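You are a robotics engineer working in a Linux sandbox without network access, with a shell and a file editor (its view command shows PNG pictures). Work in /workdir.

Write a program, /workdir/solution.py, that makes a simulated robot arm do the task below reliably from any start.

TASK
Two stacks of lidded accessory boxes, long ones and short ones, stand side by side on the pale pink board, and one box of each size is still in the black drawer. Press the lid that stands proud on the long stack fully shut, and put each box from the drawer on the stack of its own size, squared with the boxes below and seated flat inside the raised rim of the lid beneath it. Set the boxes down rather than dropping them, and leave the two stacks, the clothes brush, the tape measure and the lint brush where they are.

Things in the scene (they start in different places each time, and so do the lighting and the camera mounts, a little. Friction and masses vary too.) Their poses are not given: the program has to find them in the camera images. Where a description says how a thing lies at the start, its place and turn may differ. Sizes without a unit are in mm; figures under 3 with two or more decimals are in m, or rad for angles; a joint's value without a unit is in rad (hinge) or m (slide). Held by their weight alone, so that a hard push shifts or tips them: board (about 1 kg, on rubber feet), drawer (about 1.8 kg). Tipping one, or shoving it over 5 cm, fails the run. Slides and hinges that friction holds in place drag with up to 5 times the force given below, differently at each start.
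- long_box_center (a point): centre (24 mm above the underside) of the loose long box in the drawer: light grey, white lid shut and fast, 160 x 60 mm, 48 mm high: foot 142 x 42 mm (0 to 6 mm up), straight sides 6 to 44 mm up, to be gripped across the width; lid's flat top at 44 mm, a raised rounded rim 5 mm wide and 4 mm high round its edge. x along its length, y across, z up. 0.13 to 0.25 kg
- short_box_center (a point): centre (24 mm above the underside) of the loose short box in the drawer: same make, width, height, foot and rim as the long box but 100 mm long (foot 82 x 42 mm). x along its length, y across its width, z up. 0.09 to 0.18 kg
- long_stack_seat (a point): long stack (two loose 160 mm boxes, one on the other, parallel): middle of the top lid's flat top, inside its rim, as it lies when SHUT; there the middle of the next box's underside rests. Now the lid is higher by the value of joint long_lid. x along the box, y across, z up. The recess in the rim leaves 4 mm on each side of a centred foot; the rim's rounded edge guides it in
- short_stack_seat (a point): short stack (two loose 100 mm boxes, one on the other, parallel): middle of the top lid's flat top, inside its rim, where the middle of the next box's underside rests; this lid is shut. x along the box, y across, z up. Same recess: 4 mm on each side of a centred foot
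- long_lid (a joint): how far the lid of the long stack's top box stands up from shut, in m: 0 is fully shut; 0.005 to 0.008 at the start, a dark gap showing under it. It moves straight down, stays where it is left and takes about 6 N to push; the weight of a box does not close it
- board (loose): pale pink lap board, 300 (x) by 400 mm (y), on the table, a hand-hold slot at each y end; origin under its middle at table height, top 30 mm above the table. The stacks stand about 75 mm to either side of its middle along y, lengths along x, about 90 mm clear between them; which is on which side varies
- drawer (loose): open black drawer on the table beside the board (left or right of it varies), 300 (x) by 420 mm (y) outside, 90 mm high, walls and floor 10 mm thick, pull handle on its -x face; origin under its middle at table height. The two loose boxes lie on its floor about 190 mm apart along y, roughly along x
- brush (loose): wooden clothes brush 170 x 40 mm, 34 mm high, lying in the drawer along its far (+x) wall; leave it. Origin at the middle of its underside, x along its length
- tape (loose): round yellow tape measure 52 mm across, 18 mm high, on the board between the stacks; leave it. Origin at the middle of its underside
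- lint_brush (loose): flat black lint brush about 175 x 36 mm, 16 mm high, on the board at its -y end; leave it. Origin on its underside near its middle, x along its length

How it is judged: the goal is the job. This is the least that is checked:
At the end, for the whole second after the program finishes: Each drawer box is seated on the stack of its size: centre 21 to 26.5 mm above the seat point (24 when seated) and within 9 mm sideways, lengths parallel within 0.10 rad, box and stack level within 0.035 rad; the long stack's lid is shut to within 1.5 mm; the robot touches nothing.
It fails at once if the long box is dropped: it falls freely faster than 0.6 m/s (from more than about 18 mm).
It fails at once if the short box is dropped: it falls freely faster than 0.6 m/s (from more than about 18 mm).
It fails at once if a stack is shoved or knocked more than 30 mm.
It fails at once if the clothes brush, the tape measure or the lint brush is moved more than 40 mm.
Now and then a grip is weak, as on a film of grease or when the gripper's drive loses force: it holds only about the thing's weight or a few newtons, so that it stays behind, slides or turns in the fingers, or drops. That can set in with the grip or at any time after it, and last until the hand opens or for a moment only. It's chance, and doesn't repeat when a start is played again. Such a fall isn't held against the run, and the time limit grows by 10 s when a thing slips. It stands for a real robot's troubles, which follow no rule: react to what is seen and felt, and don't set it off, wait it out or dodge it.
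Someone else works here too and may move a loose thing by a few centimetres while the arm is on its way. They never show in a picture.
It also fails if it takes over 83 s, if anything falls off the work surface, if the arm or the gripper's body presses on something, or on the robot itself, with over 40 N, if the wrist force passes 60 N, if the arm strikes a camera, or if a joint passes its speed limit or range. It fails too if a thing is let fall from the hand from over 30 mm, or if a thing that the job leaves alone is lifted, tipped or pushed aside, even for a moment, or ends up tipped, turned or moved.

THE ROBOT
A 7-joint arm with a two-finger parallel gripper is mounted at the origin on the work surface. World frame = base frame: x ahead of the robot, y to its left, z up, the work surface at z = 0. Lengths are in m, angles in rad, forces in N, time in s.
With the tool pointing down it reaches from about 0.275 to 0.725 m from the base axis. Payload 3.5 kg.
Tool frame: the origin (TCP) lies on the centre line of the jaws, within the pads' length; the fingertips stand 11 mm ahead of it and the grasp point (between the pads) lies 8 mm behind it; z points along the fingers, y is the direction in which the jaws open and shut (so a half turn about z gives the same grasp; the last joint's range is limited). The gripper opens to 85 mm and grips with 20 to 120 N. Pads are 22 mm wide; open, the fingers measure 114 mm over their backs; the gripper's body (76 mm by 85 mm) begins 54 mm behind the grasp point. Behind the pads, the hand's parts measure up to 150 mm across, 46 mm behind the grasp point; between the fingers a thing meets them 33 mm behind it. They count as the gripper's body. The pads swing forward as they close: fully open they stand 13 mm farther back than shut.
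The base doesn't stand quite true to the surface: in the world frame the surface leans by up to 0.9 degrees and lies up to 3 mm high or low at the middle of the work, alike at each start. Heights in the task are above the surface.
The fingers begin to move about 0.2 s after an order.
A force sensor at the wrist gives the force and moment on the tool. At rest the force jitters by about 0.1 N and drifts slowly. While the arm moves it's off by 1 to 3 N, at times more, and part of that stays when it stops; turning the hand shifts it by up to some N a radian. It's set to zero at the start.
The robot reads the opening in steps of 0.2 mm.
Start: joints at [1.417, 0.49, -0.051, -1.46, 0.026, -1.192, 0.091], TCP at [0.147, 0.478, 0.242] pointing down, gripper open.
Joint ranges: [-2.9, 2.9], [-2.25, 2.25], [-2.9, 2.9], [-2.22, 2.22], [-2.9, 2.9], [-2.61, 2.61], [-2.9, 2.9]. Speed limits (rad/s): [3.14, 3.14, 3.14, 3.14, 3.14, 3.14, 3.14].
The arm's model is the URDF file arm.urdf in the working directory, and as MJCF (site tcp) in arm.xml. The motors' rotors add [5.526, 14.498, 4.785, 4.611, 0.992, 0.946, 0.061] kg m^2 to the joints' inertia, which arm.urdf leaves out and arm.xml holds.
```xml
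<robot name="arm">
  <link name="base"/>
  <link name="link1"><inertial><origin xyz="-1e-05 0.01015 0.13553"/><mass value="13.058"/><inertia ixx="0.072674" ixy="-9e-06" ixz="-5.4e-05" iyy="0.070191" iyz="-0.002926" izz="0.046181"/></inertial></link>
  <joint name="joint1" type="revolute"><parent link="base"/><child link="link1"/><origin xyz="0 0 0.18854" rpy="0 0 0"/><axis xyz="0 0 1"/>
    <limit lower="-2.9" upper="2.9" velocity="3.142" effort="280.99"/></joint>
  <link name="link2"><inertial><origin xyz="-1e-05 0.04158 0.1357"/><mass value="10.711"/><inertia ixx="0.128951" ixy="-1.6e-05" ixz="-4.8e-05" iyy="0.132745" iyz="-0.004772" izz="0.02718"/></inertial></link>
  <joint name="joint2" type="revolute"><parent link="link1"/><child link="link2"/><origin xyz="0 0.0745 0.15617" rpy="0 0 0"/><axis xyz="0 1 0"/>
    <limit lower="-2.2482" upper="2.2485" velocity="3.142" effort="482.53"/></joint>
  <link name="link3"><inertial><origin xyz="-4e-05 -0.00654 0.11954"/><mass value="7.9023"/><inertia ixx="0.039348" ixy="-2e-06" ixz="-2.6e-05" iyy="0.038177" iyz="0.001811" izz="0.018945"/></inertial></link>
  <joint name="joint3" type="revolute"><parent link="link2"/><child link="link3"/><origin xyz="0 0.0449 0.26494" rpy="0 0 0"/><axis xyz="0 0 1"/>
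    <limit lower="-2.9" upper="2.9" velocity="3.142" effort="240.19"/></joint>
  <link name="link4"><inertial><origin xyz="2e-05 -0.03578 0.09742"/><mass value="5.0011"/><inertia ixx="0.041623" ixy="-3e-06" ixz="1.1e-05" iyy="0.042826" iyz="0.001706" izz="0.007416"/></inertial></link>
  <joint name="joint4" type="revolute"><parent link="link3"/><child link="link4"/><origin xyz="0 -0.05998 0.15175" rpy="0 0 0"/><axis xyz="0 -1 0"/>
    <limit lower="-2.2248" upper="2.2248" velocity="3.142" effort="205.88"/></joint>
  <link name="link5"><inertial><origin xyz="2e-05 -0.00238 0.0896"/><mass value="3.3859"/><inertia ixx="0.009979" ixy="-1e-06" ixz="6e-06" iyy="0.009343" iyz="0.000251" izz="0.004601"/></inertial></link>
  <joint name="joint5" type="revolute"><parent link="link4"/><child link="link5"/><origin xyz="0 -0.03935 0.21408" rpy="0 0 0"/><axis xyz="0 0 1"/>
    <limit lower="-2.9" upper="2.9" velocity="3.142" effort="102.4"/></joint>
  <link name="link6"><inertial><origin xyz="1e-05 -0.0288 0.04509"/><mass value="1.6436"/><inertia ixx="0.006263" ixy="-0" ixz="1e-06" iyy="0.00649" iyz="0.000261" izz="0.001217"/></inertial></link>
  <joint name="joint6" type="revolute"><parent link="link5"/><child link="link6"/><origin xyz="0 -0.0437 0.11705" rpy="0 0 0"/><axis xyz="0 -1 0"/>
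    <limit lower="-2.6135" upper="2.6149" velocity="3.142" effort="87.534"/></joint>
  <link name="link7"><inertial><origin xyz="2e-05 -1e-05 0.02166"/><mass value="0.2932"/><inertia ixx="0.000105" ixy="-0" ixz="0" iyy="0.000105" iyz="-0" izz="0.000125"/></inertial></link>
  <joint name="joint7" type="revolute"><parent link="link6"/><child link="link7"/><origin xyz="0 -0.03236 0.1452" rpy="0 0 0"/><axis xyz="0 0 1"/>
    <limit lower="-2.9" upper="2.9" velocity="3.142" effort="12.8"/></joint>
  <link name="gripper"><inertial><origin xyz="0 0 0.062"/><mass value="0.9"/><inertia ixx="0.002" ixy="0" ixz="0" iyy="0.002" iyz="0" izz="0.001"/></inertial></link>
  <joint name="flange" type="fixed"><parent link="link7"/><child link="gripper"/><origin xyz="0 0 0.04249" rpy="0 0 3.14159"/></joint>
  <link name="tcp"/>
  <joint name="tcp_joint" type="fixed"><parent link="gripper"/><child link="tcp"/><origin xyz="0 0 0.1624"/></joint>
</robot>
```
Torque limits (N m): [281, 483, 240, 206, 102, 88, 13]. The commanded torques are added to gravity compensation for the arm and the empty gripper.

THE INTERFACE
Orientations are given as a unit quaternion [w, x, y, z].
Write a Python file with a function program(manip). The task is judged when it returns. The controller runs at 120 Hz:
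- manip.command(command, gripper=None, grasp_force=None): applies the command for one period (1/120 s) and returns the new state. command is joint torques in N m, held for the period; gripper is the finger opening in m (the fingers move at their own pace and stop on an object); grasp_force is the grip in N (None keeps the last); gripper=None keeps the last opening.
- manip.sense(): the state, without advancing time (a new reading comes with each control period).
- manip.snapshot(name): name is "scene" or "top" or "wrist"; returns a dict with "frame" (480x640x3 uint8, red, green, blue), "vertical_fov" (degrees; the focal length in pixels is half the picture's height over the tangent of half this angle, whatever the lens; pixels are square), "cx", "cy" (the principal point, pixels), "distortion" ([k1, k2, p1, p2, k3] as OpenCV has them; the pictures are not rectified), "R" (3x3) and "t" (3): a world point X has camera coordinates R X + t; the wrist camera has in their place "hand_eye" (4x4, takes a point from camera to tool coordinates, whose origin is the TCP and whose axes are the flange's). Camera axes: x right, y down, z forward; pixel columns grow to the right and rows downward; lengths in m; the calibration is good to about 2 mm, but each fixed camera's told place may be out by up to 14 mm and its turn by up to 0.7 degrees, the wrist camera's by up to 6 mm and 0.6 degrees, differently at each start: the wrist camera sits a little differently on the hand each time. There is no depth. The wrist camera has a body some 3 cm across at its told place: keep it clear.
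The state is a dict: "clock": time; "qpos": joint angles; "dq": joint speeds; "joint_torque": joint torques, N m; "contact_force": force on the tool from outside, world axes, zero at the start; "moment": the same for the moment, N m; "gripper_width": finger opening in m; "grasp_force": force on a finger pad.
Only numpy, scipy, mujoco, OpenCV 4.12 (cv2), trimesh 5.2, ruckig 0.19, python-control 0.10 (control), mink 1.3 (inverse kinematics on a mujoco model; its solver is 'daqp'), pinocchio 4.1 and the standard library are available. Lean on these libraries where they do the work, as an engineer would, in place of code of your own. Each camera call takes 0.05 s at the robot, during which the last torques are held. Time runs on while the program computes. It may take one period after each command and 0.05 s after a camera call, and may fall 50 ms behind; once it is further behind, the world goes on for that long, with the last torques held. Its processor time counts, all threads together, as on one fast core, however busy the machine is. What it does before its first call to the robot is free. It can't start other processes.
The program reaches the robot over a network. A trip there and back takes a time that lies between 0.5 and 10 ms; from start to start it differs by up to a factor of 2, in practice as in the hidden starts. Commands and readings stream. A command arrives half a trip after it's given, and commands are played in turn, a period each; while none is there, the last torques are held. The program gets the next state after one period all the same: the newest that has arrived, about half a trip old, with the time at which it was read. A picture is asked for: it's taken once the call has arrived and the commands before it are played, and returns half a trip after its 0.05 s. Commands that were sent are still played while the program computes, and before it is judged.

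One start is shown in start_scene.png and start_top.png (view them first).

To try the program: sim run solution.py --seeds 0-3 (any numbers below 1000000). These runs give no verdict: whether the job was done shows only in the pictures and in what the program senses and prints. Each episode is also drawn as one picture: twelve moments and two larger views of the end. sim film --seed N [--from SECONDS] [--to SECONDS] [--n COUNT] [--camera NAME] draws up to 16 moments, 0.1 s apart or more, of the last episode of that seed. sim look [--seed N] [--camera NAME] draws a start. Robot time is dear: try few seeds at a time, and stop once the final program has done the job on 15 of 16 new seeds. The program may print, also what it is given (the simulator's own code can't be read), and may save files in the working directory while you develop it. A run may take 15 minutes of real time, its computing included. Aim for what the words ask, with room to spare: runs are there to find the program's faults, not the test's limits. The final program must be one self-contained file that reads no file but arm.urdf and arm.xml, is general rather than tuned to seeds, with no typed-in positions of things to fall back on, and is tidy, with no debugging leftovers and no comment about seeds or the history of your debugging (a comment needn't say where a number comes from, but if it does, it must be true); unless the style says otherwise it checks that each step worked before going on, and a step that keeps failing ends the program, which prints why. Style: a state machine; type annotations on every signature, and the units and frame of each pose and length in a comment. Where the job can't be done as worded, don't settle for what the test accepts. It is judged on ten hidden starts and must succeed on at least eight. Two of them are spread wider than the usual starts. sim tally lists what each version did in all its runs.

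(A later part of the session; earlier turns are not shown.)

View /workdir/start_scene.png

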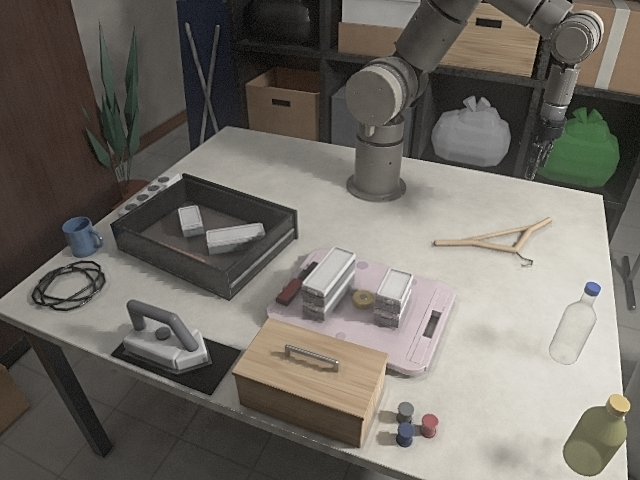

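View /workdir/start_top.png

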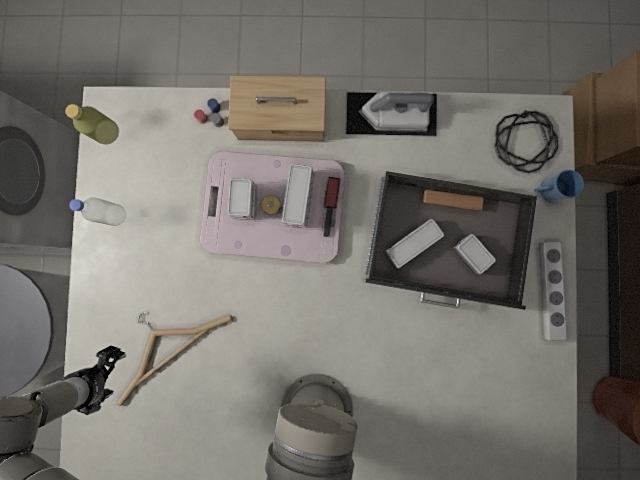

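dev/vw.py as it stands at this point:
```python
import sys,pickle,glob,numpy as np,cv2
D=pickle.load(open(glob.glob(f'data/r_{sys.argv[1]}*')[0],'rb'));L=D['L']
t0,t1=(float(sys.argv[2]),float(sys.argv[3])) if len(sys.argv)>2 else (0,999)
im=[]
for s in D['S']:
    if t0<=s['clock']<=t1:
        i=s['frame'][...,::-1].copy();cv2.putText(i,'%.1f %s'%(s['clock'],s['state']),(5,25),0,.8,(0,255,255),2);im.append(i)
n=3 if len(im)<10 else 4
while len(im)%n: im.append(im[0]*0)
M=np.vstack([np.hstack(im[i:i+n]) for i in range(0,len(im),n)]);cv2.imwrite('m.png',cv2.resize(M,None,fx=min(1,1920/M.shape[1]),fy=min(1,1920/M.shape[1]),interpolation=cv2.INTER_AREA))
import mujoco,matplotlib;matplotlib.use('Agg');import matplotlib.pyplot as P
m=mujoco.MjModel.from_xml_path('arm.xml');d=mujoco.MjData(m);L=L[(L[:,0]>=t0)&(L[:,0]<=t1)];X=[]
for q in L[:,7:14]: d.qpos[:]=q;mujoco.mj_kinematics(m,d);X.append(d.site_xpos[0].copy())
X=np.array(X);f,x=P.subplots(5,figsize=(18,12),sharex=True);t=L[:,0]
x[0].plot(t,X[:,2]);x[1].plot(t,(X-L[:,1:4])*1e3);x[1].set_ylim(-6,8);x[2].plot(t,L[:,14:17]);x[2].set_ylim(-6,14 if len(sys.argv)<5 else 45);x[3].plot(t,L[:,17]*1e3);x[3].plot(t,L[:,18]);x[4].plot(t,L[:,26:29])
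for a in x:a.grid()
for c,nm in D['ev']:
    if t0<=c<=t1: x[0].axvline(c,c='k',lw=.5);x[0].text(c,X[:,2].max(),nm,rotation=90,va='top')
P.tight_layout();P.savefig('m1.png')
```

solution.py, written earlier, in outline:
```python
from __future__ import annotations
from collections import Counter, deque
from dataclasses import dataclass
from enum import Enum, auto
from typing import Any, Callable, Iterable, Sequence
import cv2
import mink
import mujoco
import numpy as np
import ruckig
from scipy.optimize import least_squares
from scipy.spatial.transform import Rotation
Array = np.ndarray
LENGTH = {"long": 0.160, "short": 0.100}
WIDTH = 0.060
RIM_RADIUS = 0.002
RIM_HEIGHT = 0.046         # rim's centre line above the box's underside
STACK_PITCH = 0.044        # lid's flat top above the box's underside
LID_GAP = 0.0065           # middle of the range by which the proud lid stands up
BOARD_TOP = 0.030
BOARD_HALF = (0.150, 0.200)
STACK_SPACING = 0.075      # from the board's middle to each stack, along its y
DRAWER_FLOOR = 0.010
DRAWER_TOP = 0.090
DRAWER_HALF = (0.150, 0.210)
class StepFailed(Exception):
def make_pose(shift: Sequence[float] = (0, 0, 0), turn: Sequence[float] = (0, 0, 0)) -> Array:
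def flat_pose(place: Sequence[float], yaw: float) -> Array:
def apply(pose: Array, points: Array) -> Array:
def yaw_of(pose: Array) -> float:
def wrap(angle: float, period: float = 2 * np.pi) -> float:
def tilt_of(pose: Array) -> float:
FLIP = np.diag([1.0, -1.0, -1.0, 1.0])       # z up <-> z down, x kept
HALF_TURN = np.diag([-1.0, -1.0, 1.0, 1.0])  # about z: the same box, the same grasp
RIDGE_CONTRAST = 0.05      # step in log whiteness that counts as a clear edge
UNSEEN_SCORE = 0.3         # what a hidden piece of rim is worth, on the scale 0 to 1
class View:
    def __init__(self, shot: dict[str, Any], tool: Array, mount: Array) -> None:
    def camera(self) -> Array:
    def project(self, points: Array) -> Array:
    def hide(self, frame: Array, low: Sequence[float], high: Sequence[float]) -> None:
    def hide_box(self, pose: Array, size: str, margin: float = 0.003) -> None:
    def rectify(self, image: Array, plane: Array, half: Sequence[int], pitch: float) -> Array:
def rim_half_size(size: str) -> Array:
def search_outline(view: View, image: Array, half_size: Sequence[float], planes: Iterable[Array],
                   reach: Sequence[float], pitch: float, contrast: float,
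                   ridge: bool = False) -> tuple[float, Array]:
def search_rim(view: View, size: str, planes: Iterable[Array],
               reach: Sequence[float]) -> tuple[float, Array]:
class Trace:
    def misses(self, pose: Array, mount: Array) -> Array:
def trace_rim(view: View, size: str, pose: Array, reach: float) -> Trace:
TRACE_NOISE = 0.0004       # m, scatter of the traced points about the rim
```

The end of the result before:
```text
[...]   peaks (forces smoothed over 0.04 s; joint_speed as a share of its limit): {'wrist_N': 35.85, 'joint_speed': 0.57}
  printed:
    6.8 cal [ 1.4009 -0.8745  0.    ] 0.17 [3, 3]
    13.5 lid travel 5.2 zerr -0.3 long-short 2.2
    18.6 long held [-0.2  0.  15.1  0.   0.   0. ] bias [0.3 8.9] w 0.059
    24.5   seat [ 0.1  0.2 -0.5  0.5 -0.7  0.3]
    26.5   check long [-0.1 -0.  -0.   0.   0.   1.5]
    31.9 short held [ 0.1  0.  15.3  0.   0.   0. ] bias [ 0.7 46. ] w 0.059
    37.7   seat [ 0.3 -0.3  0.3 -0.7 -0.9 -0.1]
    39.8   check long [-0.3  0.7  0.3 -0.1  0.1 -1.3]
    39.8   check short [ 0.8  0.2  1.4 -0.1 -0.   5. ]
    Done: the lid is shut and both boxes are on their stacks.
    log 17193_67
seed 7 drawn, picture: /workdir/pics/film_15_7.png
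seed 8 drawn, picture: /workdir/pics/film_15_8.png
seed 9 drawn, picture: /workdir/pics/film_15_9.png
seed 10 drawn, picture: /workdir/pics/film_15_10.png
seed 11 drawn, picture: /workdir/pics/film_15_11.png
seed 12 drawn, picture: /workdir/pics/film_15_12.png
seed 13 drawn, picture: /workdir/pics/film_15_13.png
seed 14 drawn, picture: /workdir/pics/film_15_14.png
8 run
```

```bash
cd /workdir; python3 dev/vw.py 16957 6 11; cp m.png m2.png; python3 dev/vw.py 17005 18 29 x
```

View /workdir/m2.png

View /workdir/m.png

View /workdir/m1.png

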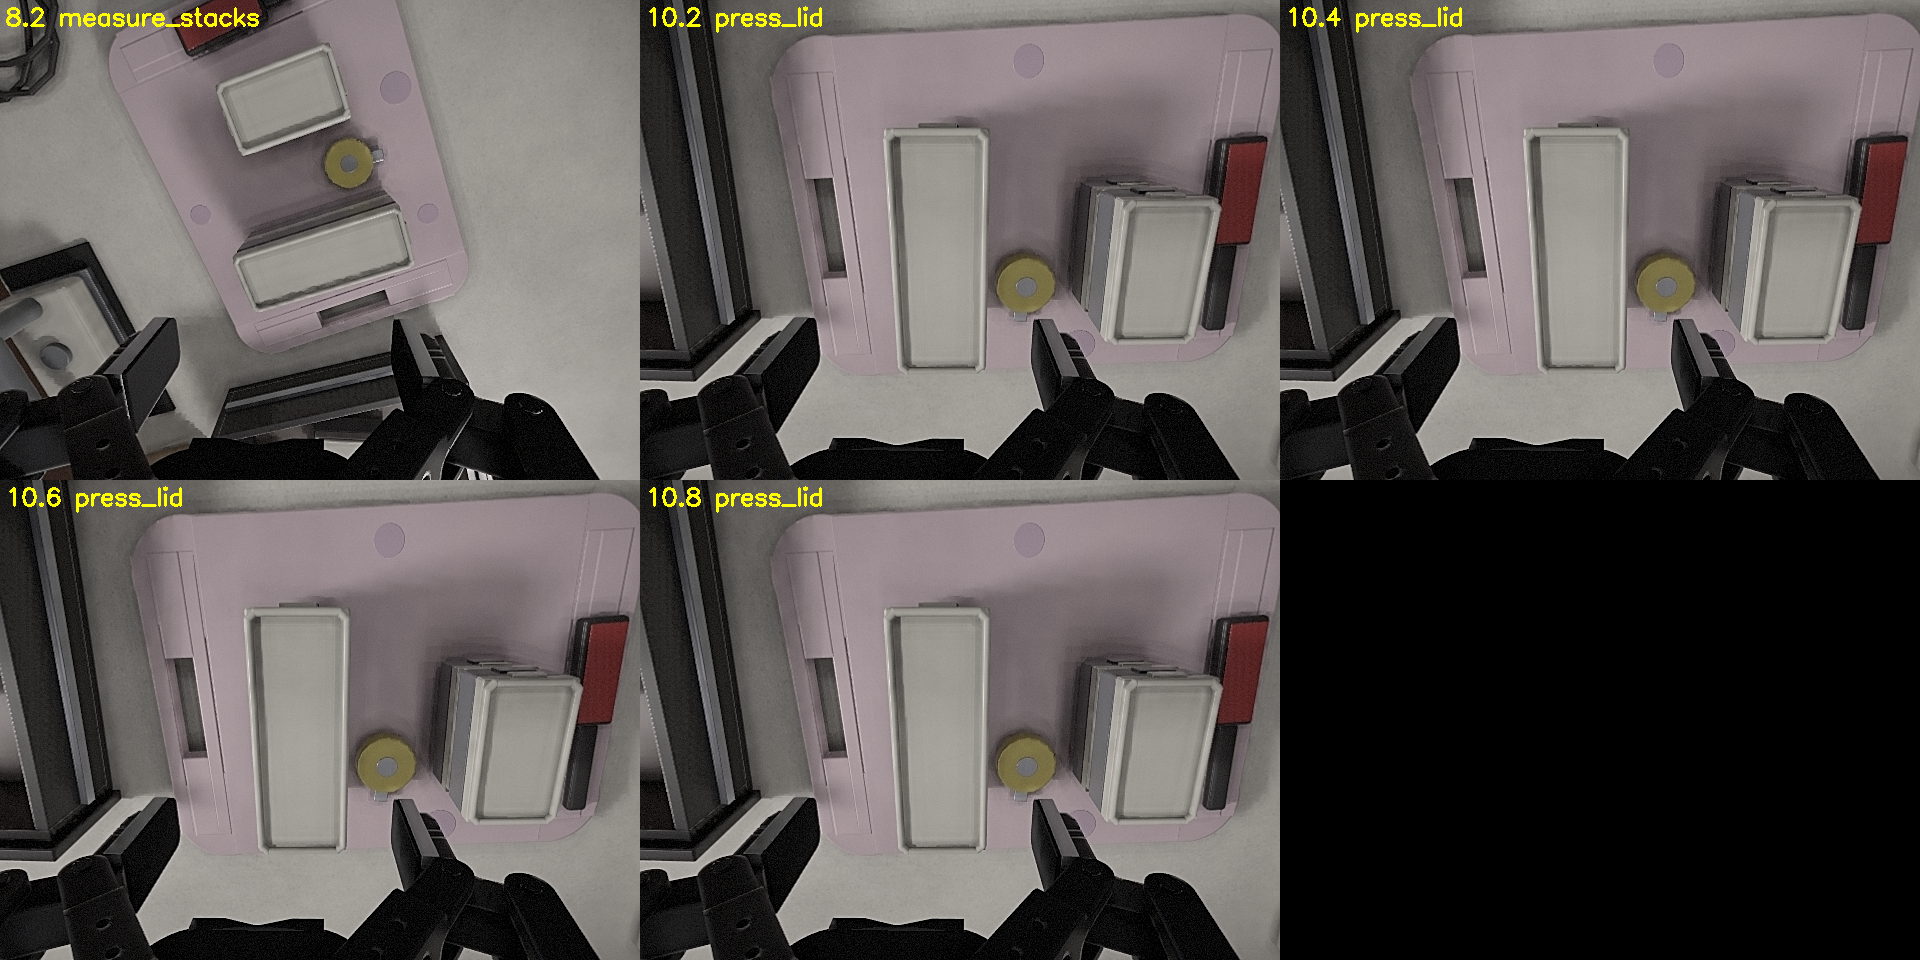

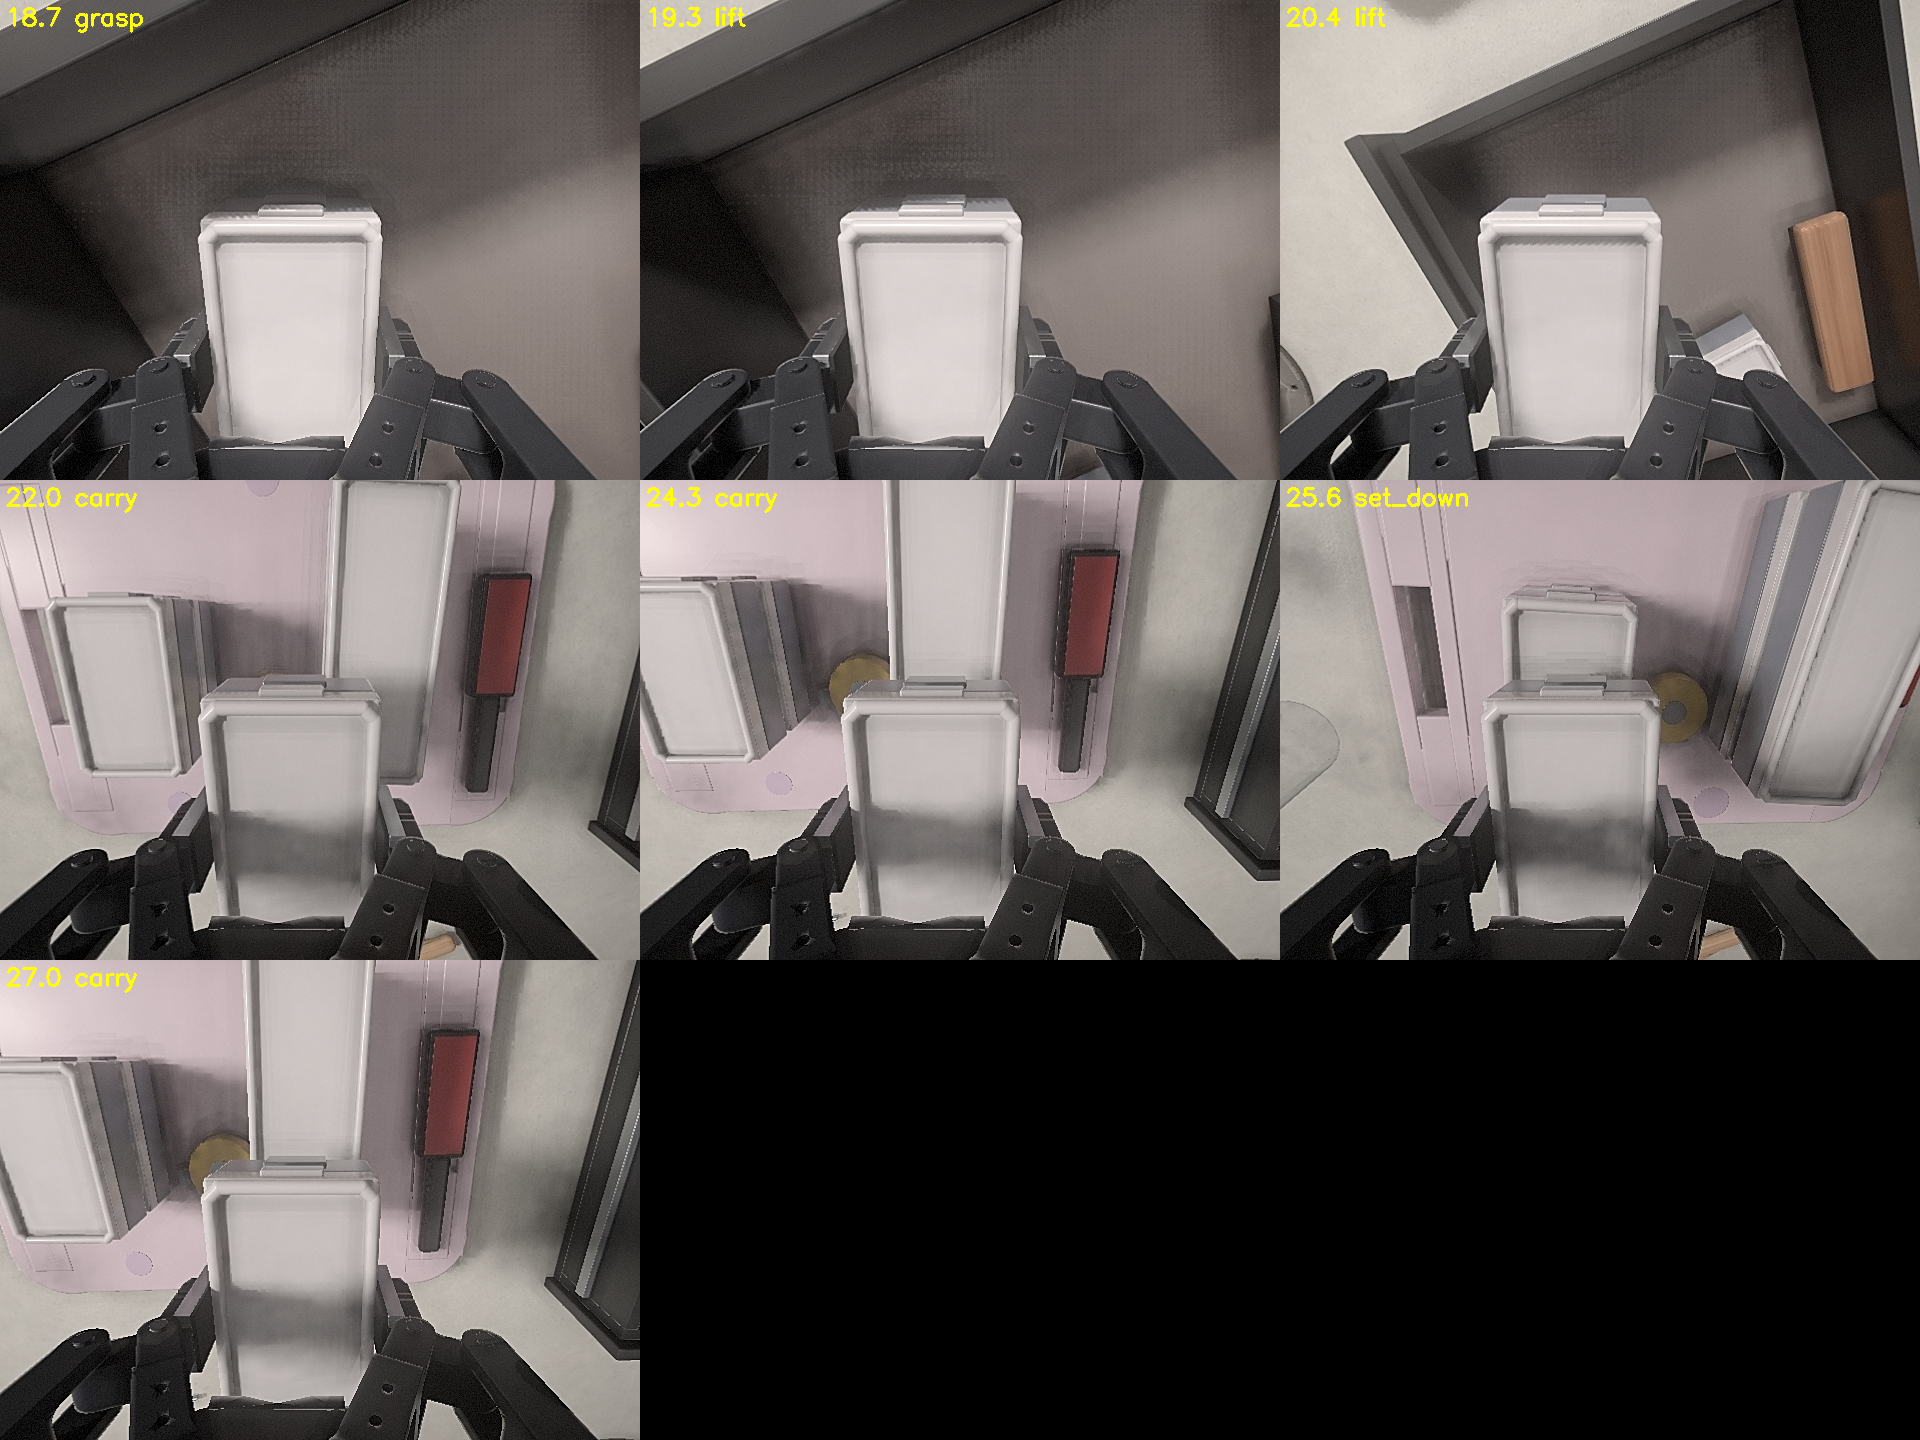

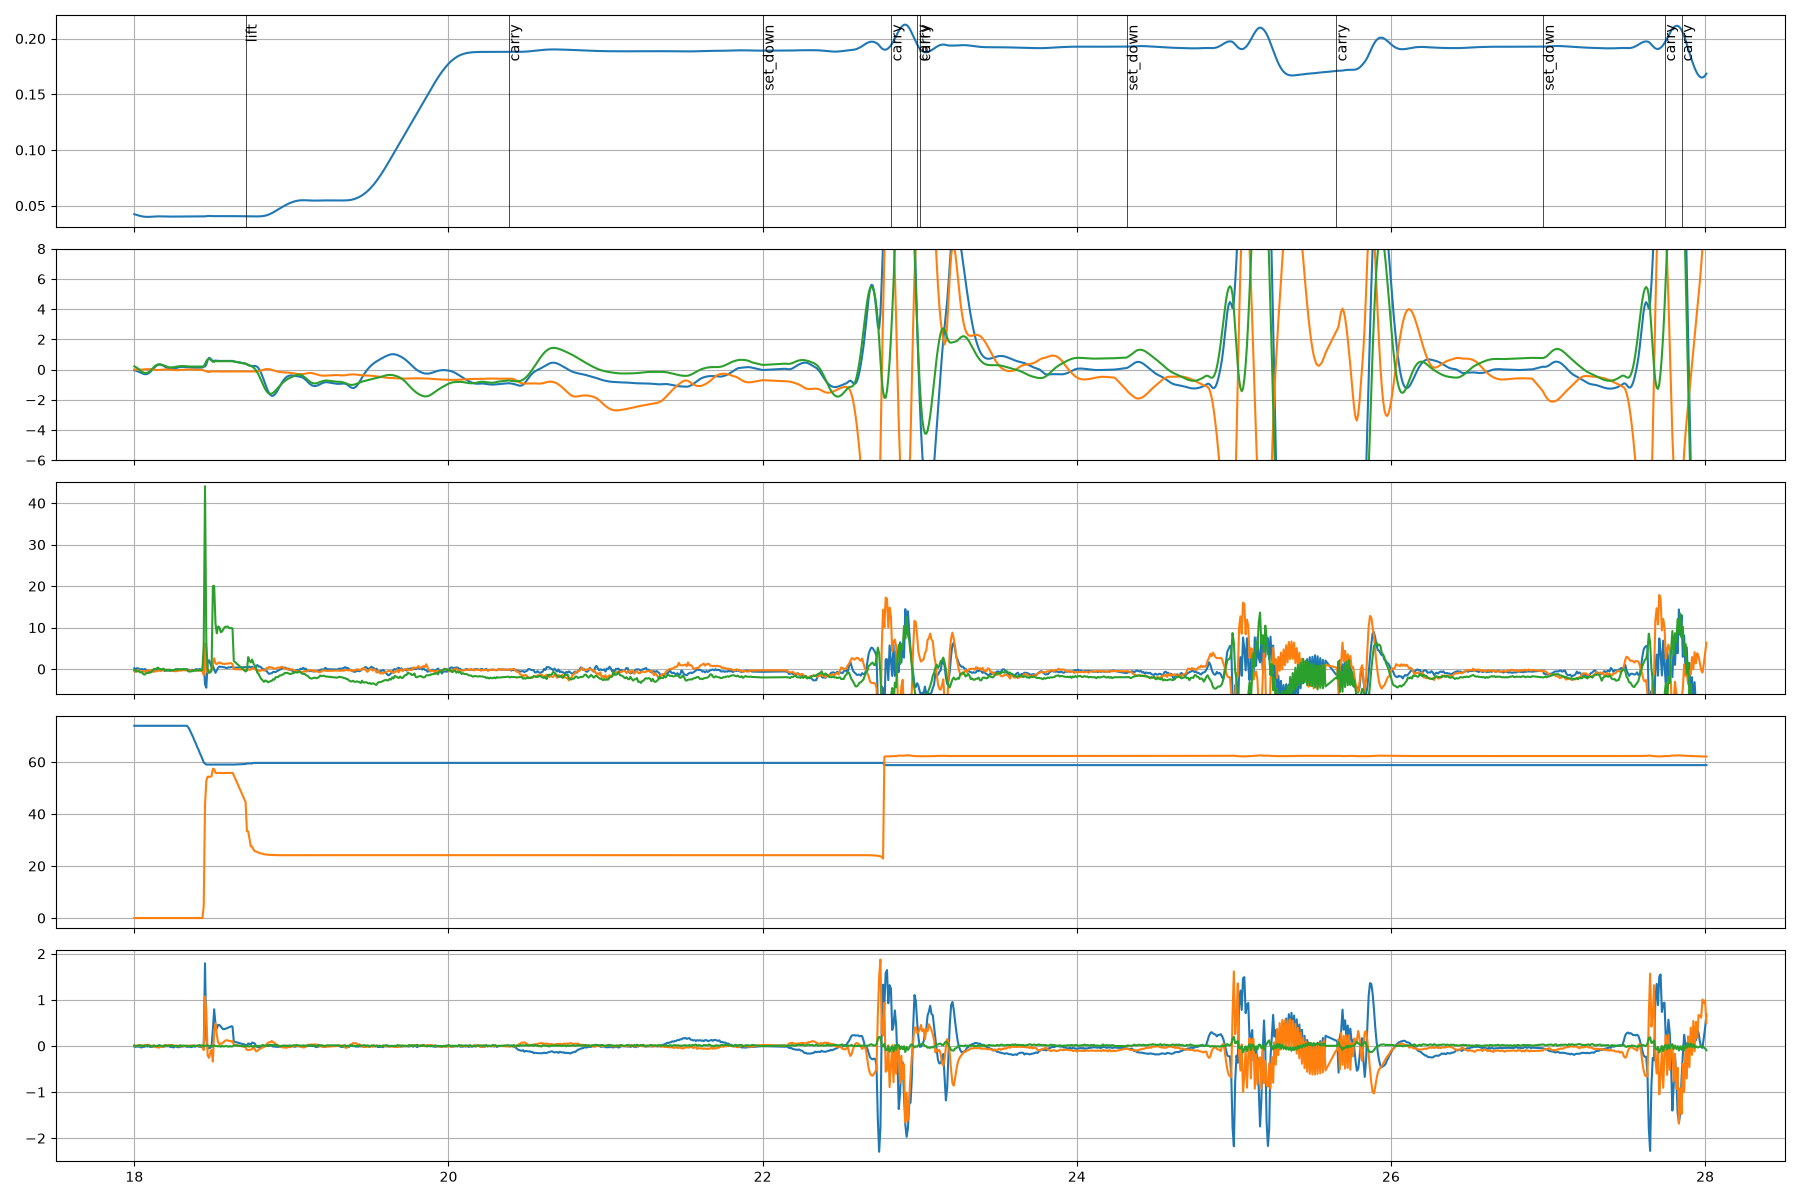

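```bash
cd /workdir; cat > dev/tf.py <<'E'
import sys;sys.path[:0]=['dev','.']
from solution import *
import pickle,glob
np.set_printoptions(precision=1,suppress=True,linewidth=170)
def mm(T): return np.r_[T[:3,3]*1e3,Rotation.from_matrix(T[:3,:3]).as_rotvec()*1e3].round(1)
ims=[]
for f,t in [('16957',10.2),('17033',36.2),('17084',24.2),('17084',39.6),('17005',22.0),('17005',20.4)]:
    s=min(pickle.load(open(glob.glob(f'data/r_{f}*')[0],'rb'))['S'],key=lambda s:abs(s['clock']-t));k=s['size']
    v=View(s,s['T'],s['mount']);hide_hand(v,s['width']);g=s['stacks'][k];print(f,k,np.hypot(*g[:2,3]),g[2,3])
    if f=='17005': g=v.tool@s['held']
    elif s['state']=='carry':v.hide_box(v.tool@s['held'],k)
    sc,p=search_rim(v,k,turned(g,.1),(.02,.02));print(sc,mm(np.linalg.inv(g)@p))
    for sp in (AT_KNOWN_HEIGHT,RESTING):
        r=fit_rim(v,k,p,sp);print('  ',r and mm(np.linalg.inv(g)@r[0]))
    t=trace_rim(v,k,g,.004);print(t.in_sight,[ (t.misses(g,v.mount)*1e3)[t.sides==i] for i in range(4)])
    im=s['frame'][...,::-1].copy();im[v.visible==0]//=2
    for u in t.rays@v.matrix.T: cv2.circle(im,((u[:2]/u[2])*16).astype(int),16,(0,0,255),-1,cv2.LINE_AA,4)
    ims.append(im)
cv2.imwrite('m.png',np.vstack([np.hstack(ims[i:i+3]) for i in range(0,len(ims),3)]))
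E
python3 dev/tf.py
```

View /workdir/m.png

```text
16957 long 0.5821820634480006 0.12352858533128251
0.44238562186243324 [ 0. -0.  0.  0.  0. -0.]
   None
   None
[26 26 10 10] [array([-0.5, -0.2, -0.2,  0. , -0.2, -0.5, -0.2, -0.2, -0.2, -0.2, -0.2, -0.2, -0.2, -0.2, -0.2, -0.2, -0.2, -0.2,  0. , -0.2, -0.2, -0.2, -0.2, -0.2,  0. ,  0. ]), array([0.5, 0.5, 0.5, 0.2, 0.2, 0.5, 0.5, 0.5, 0.2, 0.2, 0. , 0.2, 0.2, 0.2, 0.2, 0.2, 0.2, 0.5, 0.5, 0.5, 0.2, 0.2, 0.5, 0.5, 0.5, 0.5]), array([-0.2, -0.2, -0.2, -0.2, -0.2, -0.2, -0.2,  0. ,  0.2,  0.7]), array([2.2, 2. ])]
17033 short 0.5999126810797478 0.11871609571820663
0.5735490364699621 [-1.5 -1.5  0.   0.   0.  -0. ]
   None
   [-0.2 -1.4  1.5  0.2  0.1  3.1]
[16 16 10 10] [array([-3.1, -2.4, -2.4, -2.4, -2.4, -2.4, -2.2, -2.2, -2.2, -1.9, -2.2, -2.2, -2.2, -2.2, -2.2, -1.9]), array([-0.9, -0.9, -0.7, -1.1, -1.3, -1.3, -1.5, -1.5, -1.5, -1.5, -1.5, -1.3, -1.3, -1.3, -1.1, -1.1]), array([-0.2, -0.2, -0.2, -0.2, -0.2, -0.2, -0.2, -0.2, -0.2,  0. ]), array([ 1.4,  1.4,  1.4,  1.4,  1.4,  2.9,  2.7,  2.9,  3.1, -0.9])]
17084 long 0.5581598028528552 0.11704462818942933
0.4459430698320528 [-3.  -1.5  0.   0.   0.   0. ]
   None
   None
[26 26 10 10] [array([-2.2, -1.9, -2.6,  1.5, -2.9, -2.6, -2.2, -2.2, -2.2, -2.2, -1.9, -1.9, -2.2, -2.6, -2.9, -2.6, -2.4, -2.4, -2.4, -2.4, -2.4, -2.4, -2.4, -2.4, -2.4, -2.4]), array([-2.8, -0.7, -0.4, -0.4, -0.7, -1.3, -1.3, -1.3, -1.3, -1.3, -1.1, -1.3, -1.3, -1.1, -1.3, -1.3, -1.3, -1.3, -1.1, -1.1, -1.1, -1.1, -1.1, -1.1, -1.1, -1.1]), array([2.5, 2.5, 2.2, 2.2, 2. , 2. , 2. , 1.5, 2.2, 2.5]), array([2.8, 2.8, 3. , 0.2])]
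17084 short 0.5079781433117045 0.11909500913745491
0.5178031061967665 [-4.4 -3.2  0.   0.   0.  35. ]
   None
   [-3.  -4.9 -5.3  0.   0.   3. ]
[16 16 10 10] [array([-3.6, -3.4, -3.1, -1. , -3.6, -3.6, -3.6, -3.4, -3.4, -3.4, -3.4, -3.4, -3.4, -3.4, -3.6]), array([-1.5, -1.7, -1.5, -2. , -1.7, -1.7, -1.5, -1.5, -1.7, -1.7, -1.7, -1.5, -1.3, -1.5, -1.3, -1.3]), array([2.7, 2.7, 2.7, 3. , 3. , 3. , 3.2, 3. , 2.7, 3.2]), array([0.5, 0.5, 0.9, 0.7])]
17005 short 0.7200920987569748 0.12419401713397044
0.5088815972000309 [-1.5  1.5 -0.  -0.   0.  -0. ]
   [-0.1  1.  -0.1 -0.   0.   9.5]
   [-0.6  0.9 -1.7 -0.  -0.  15.3]
[11 11 10  0] [array([-1. ,  0. ,  0. ,  0. ,  0.2,  0.2,  0.5,  0.9,  1.4,  1.2,  1.2]), array([0.7, 2. , 2.2, 1.7, 1. , 1.2, 1.5, 1.2, 1.5, 1.5, 1.5]), array([ 0.2,  0.2, -0. , -0. , -0. , -0. , -0. , -0. , -0. ,  0.2]), array([], dtype=float64)]
17005 short 0.7200920987569748 0.12419401713397044
0.5089770911443746 [ 0.   1.5  0.  -0.  -0.   0. ]
   [ 0.2  0.4  0.   0.  -0.   6.2]
   [ 0.3  0.5  0.1  0.  -0.   5.4]
[11 11 10  0] [array([0.5, 0.2, 0.5, 0.5, 0.5, 0.5, 0.7, 0.7, 0.7, 0.7, 0.5]), array([0.5, 0.5, 0.5, 0.5, 0.5, 0.5, 0.5, 0.5, 0.5, 0.5, 0.7]), array([-1.7, -1.7, -1.2, -0.5, -0.5, -0.5, -0.5,  0.7,  0.7,  0.7]), array([], dtype=float64)]
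```

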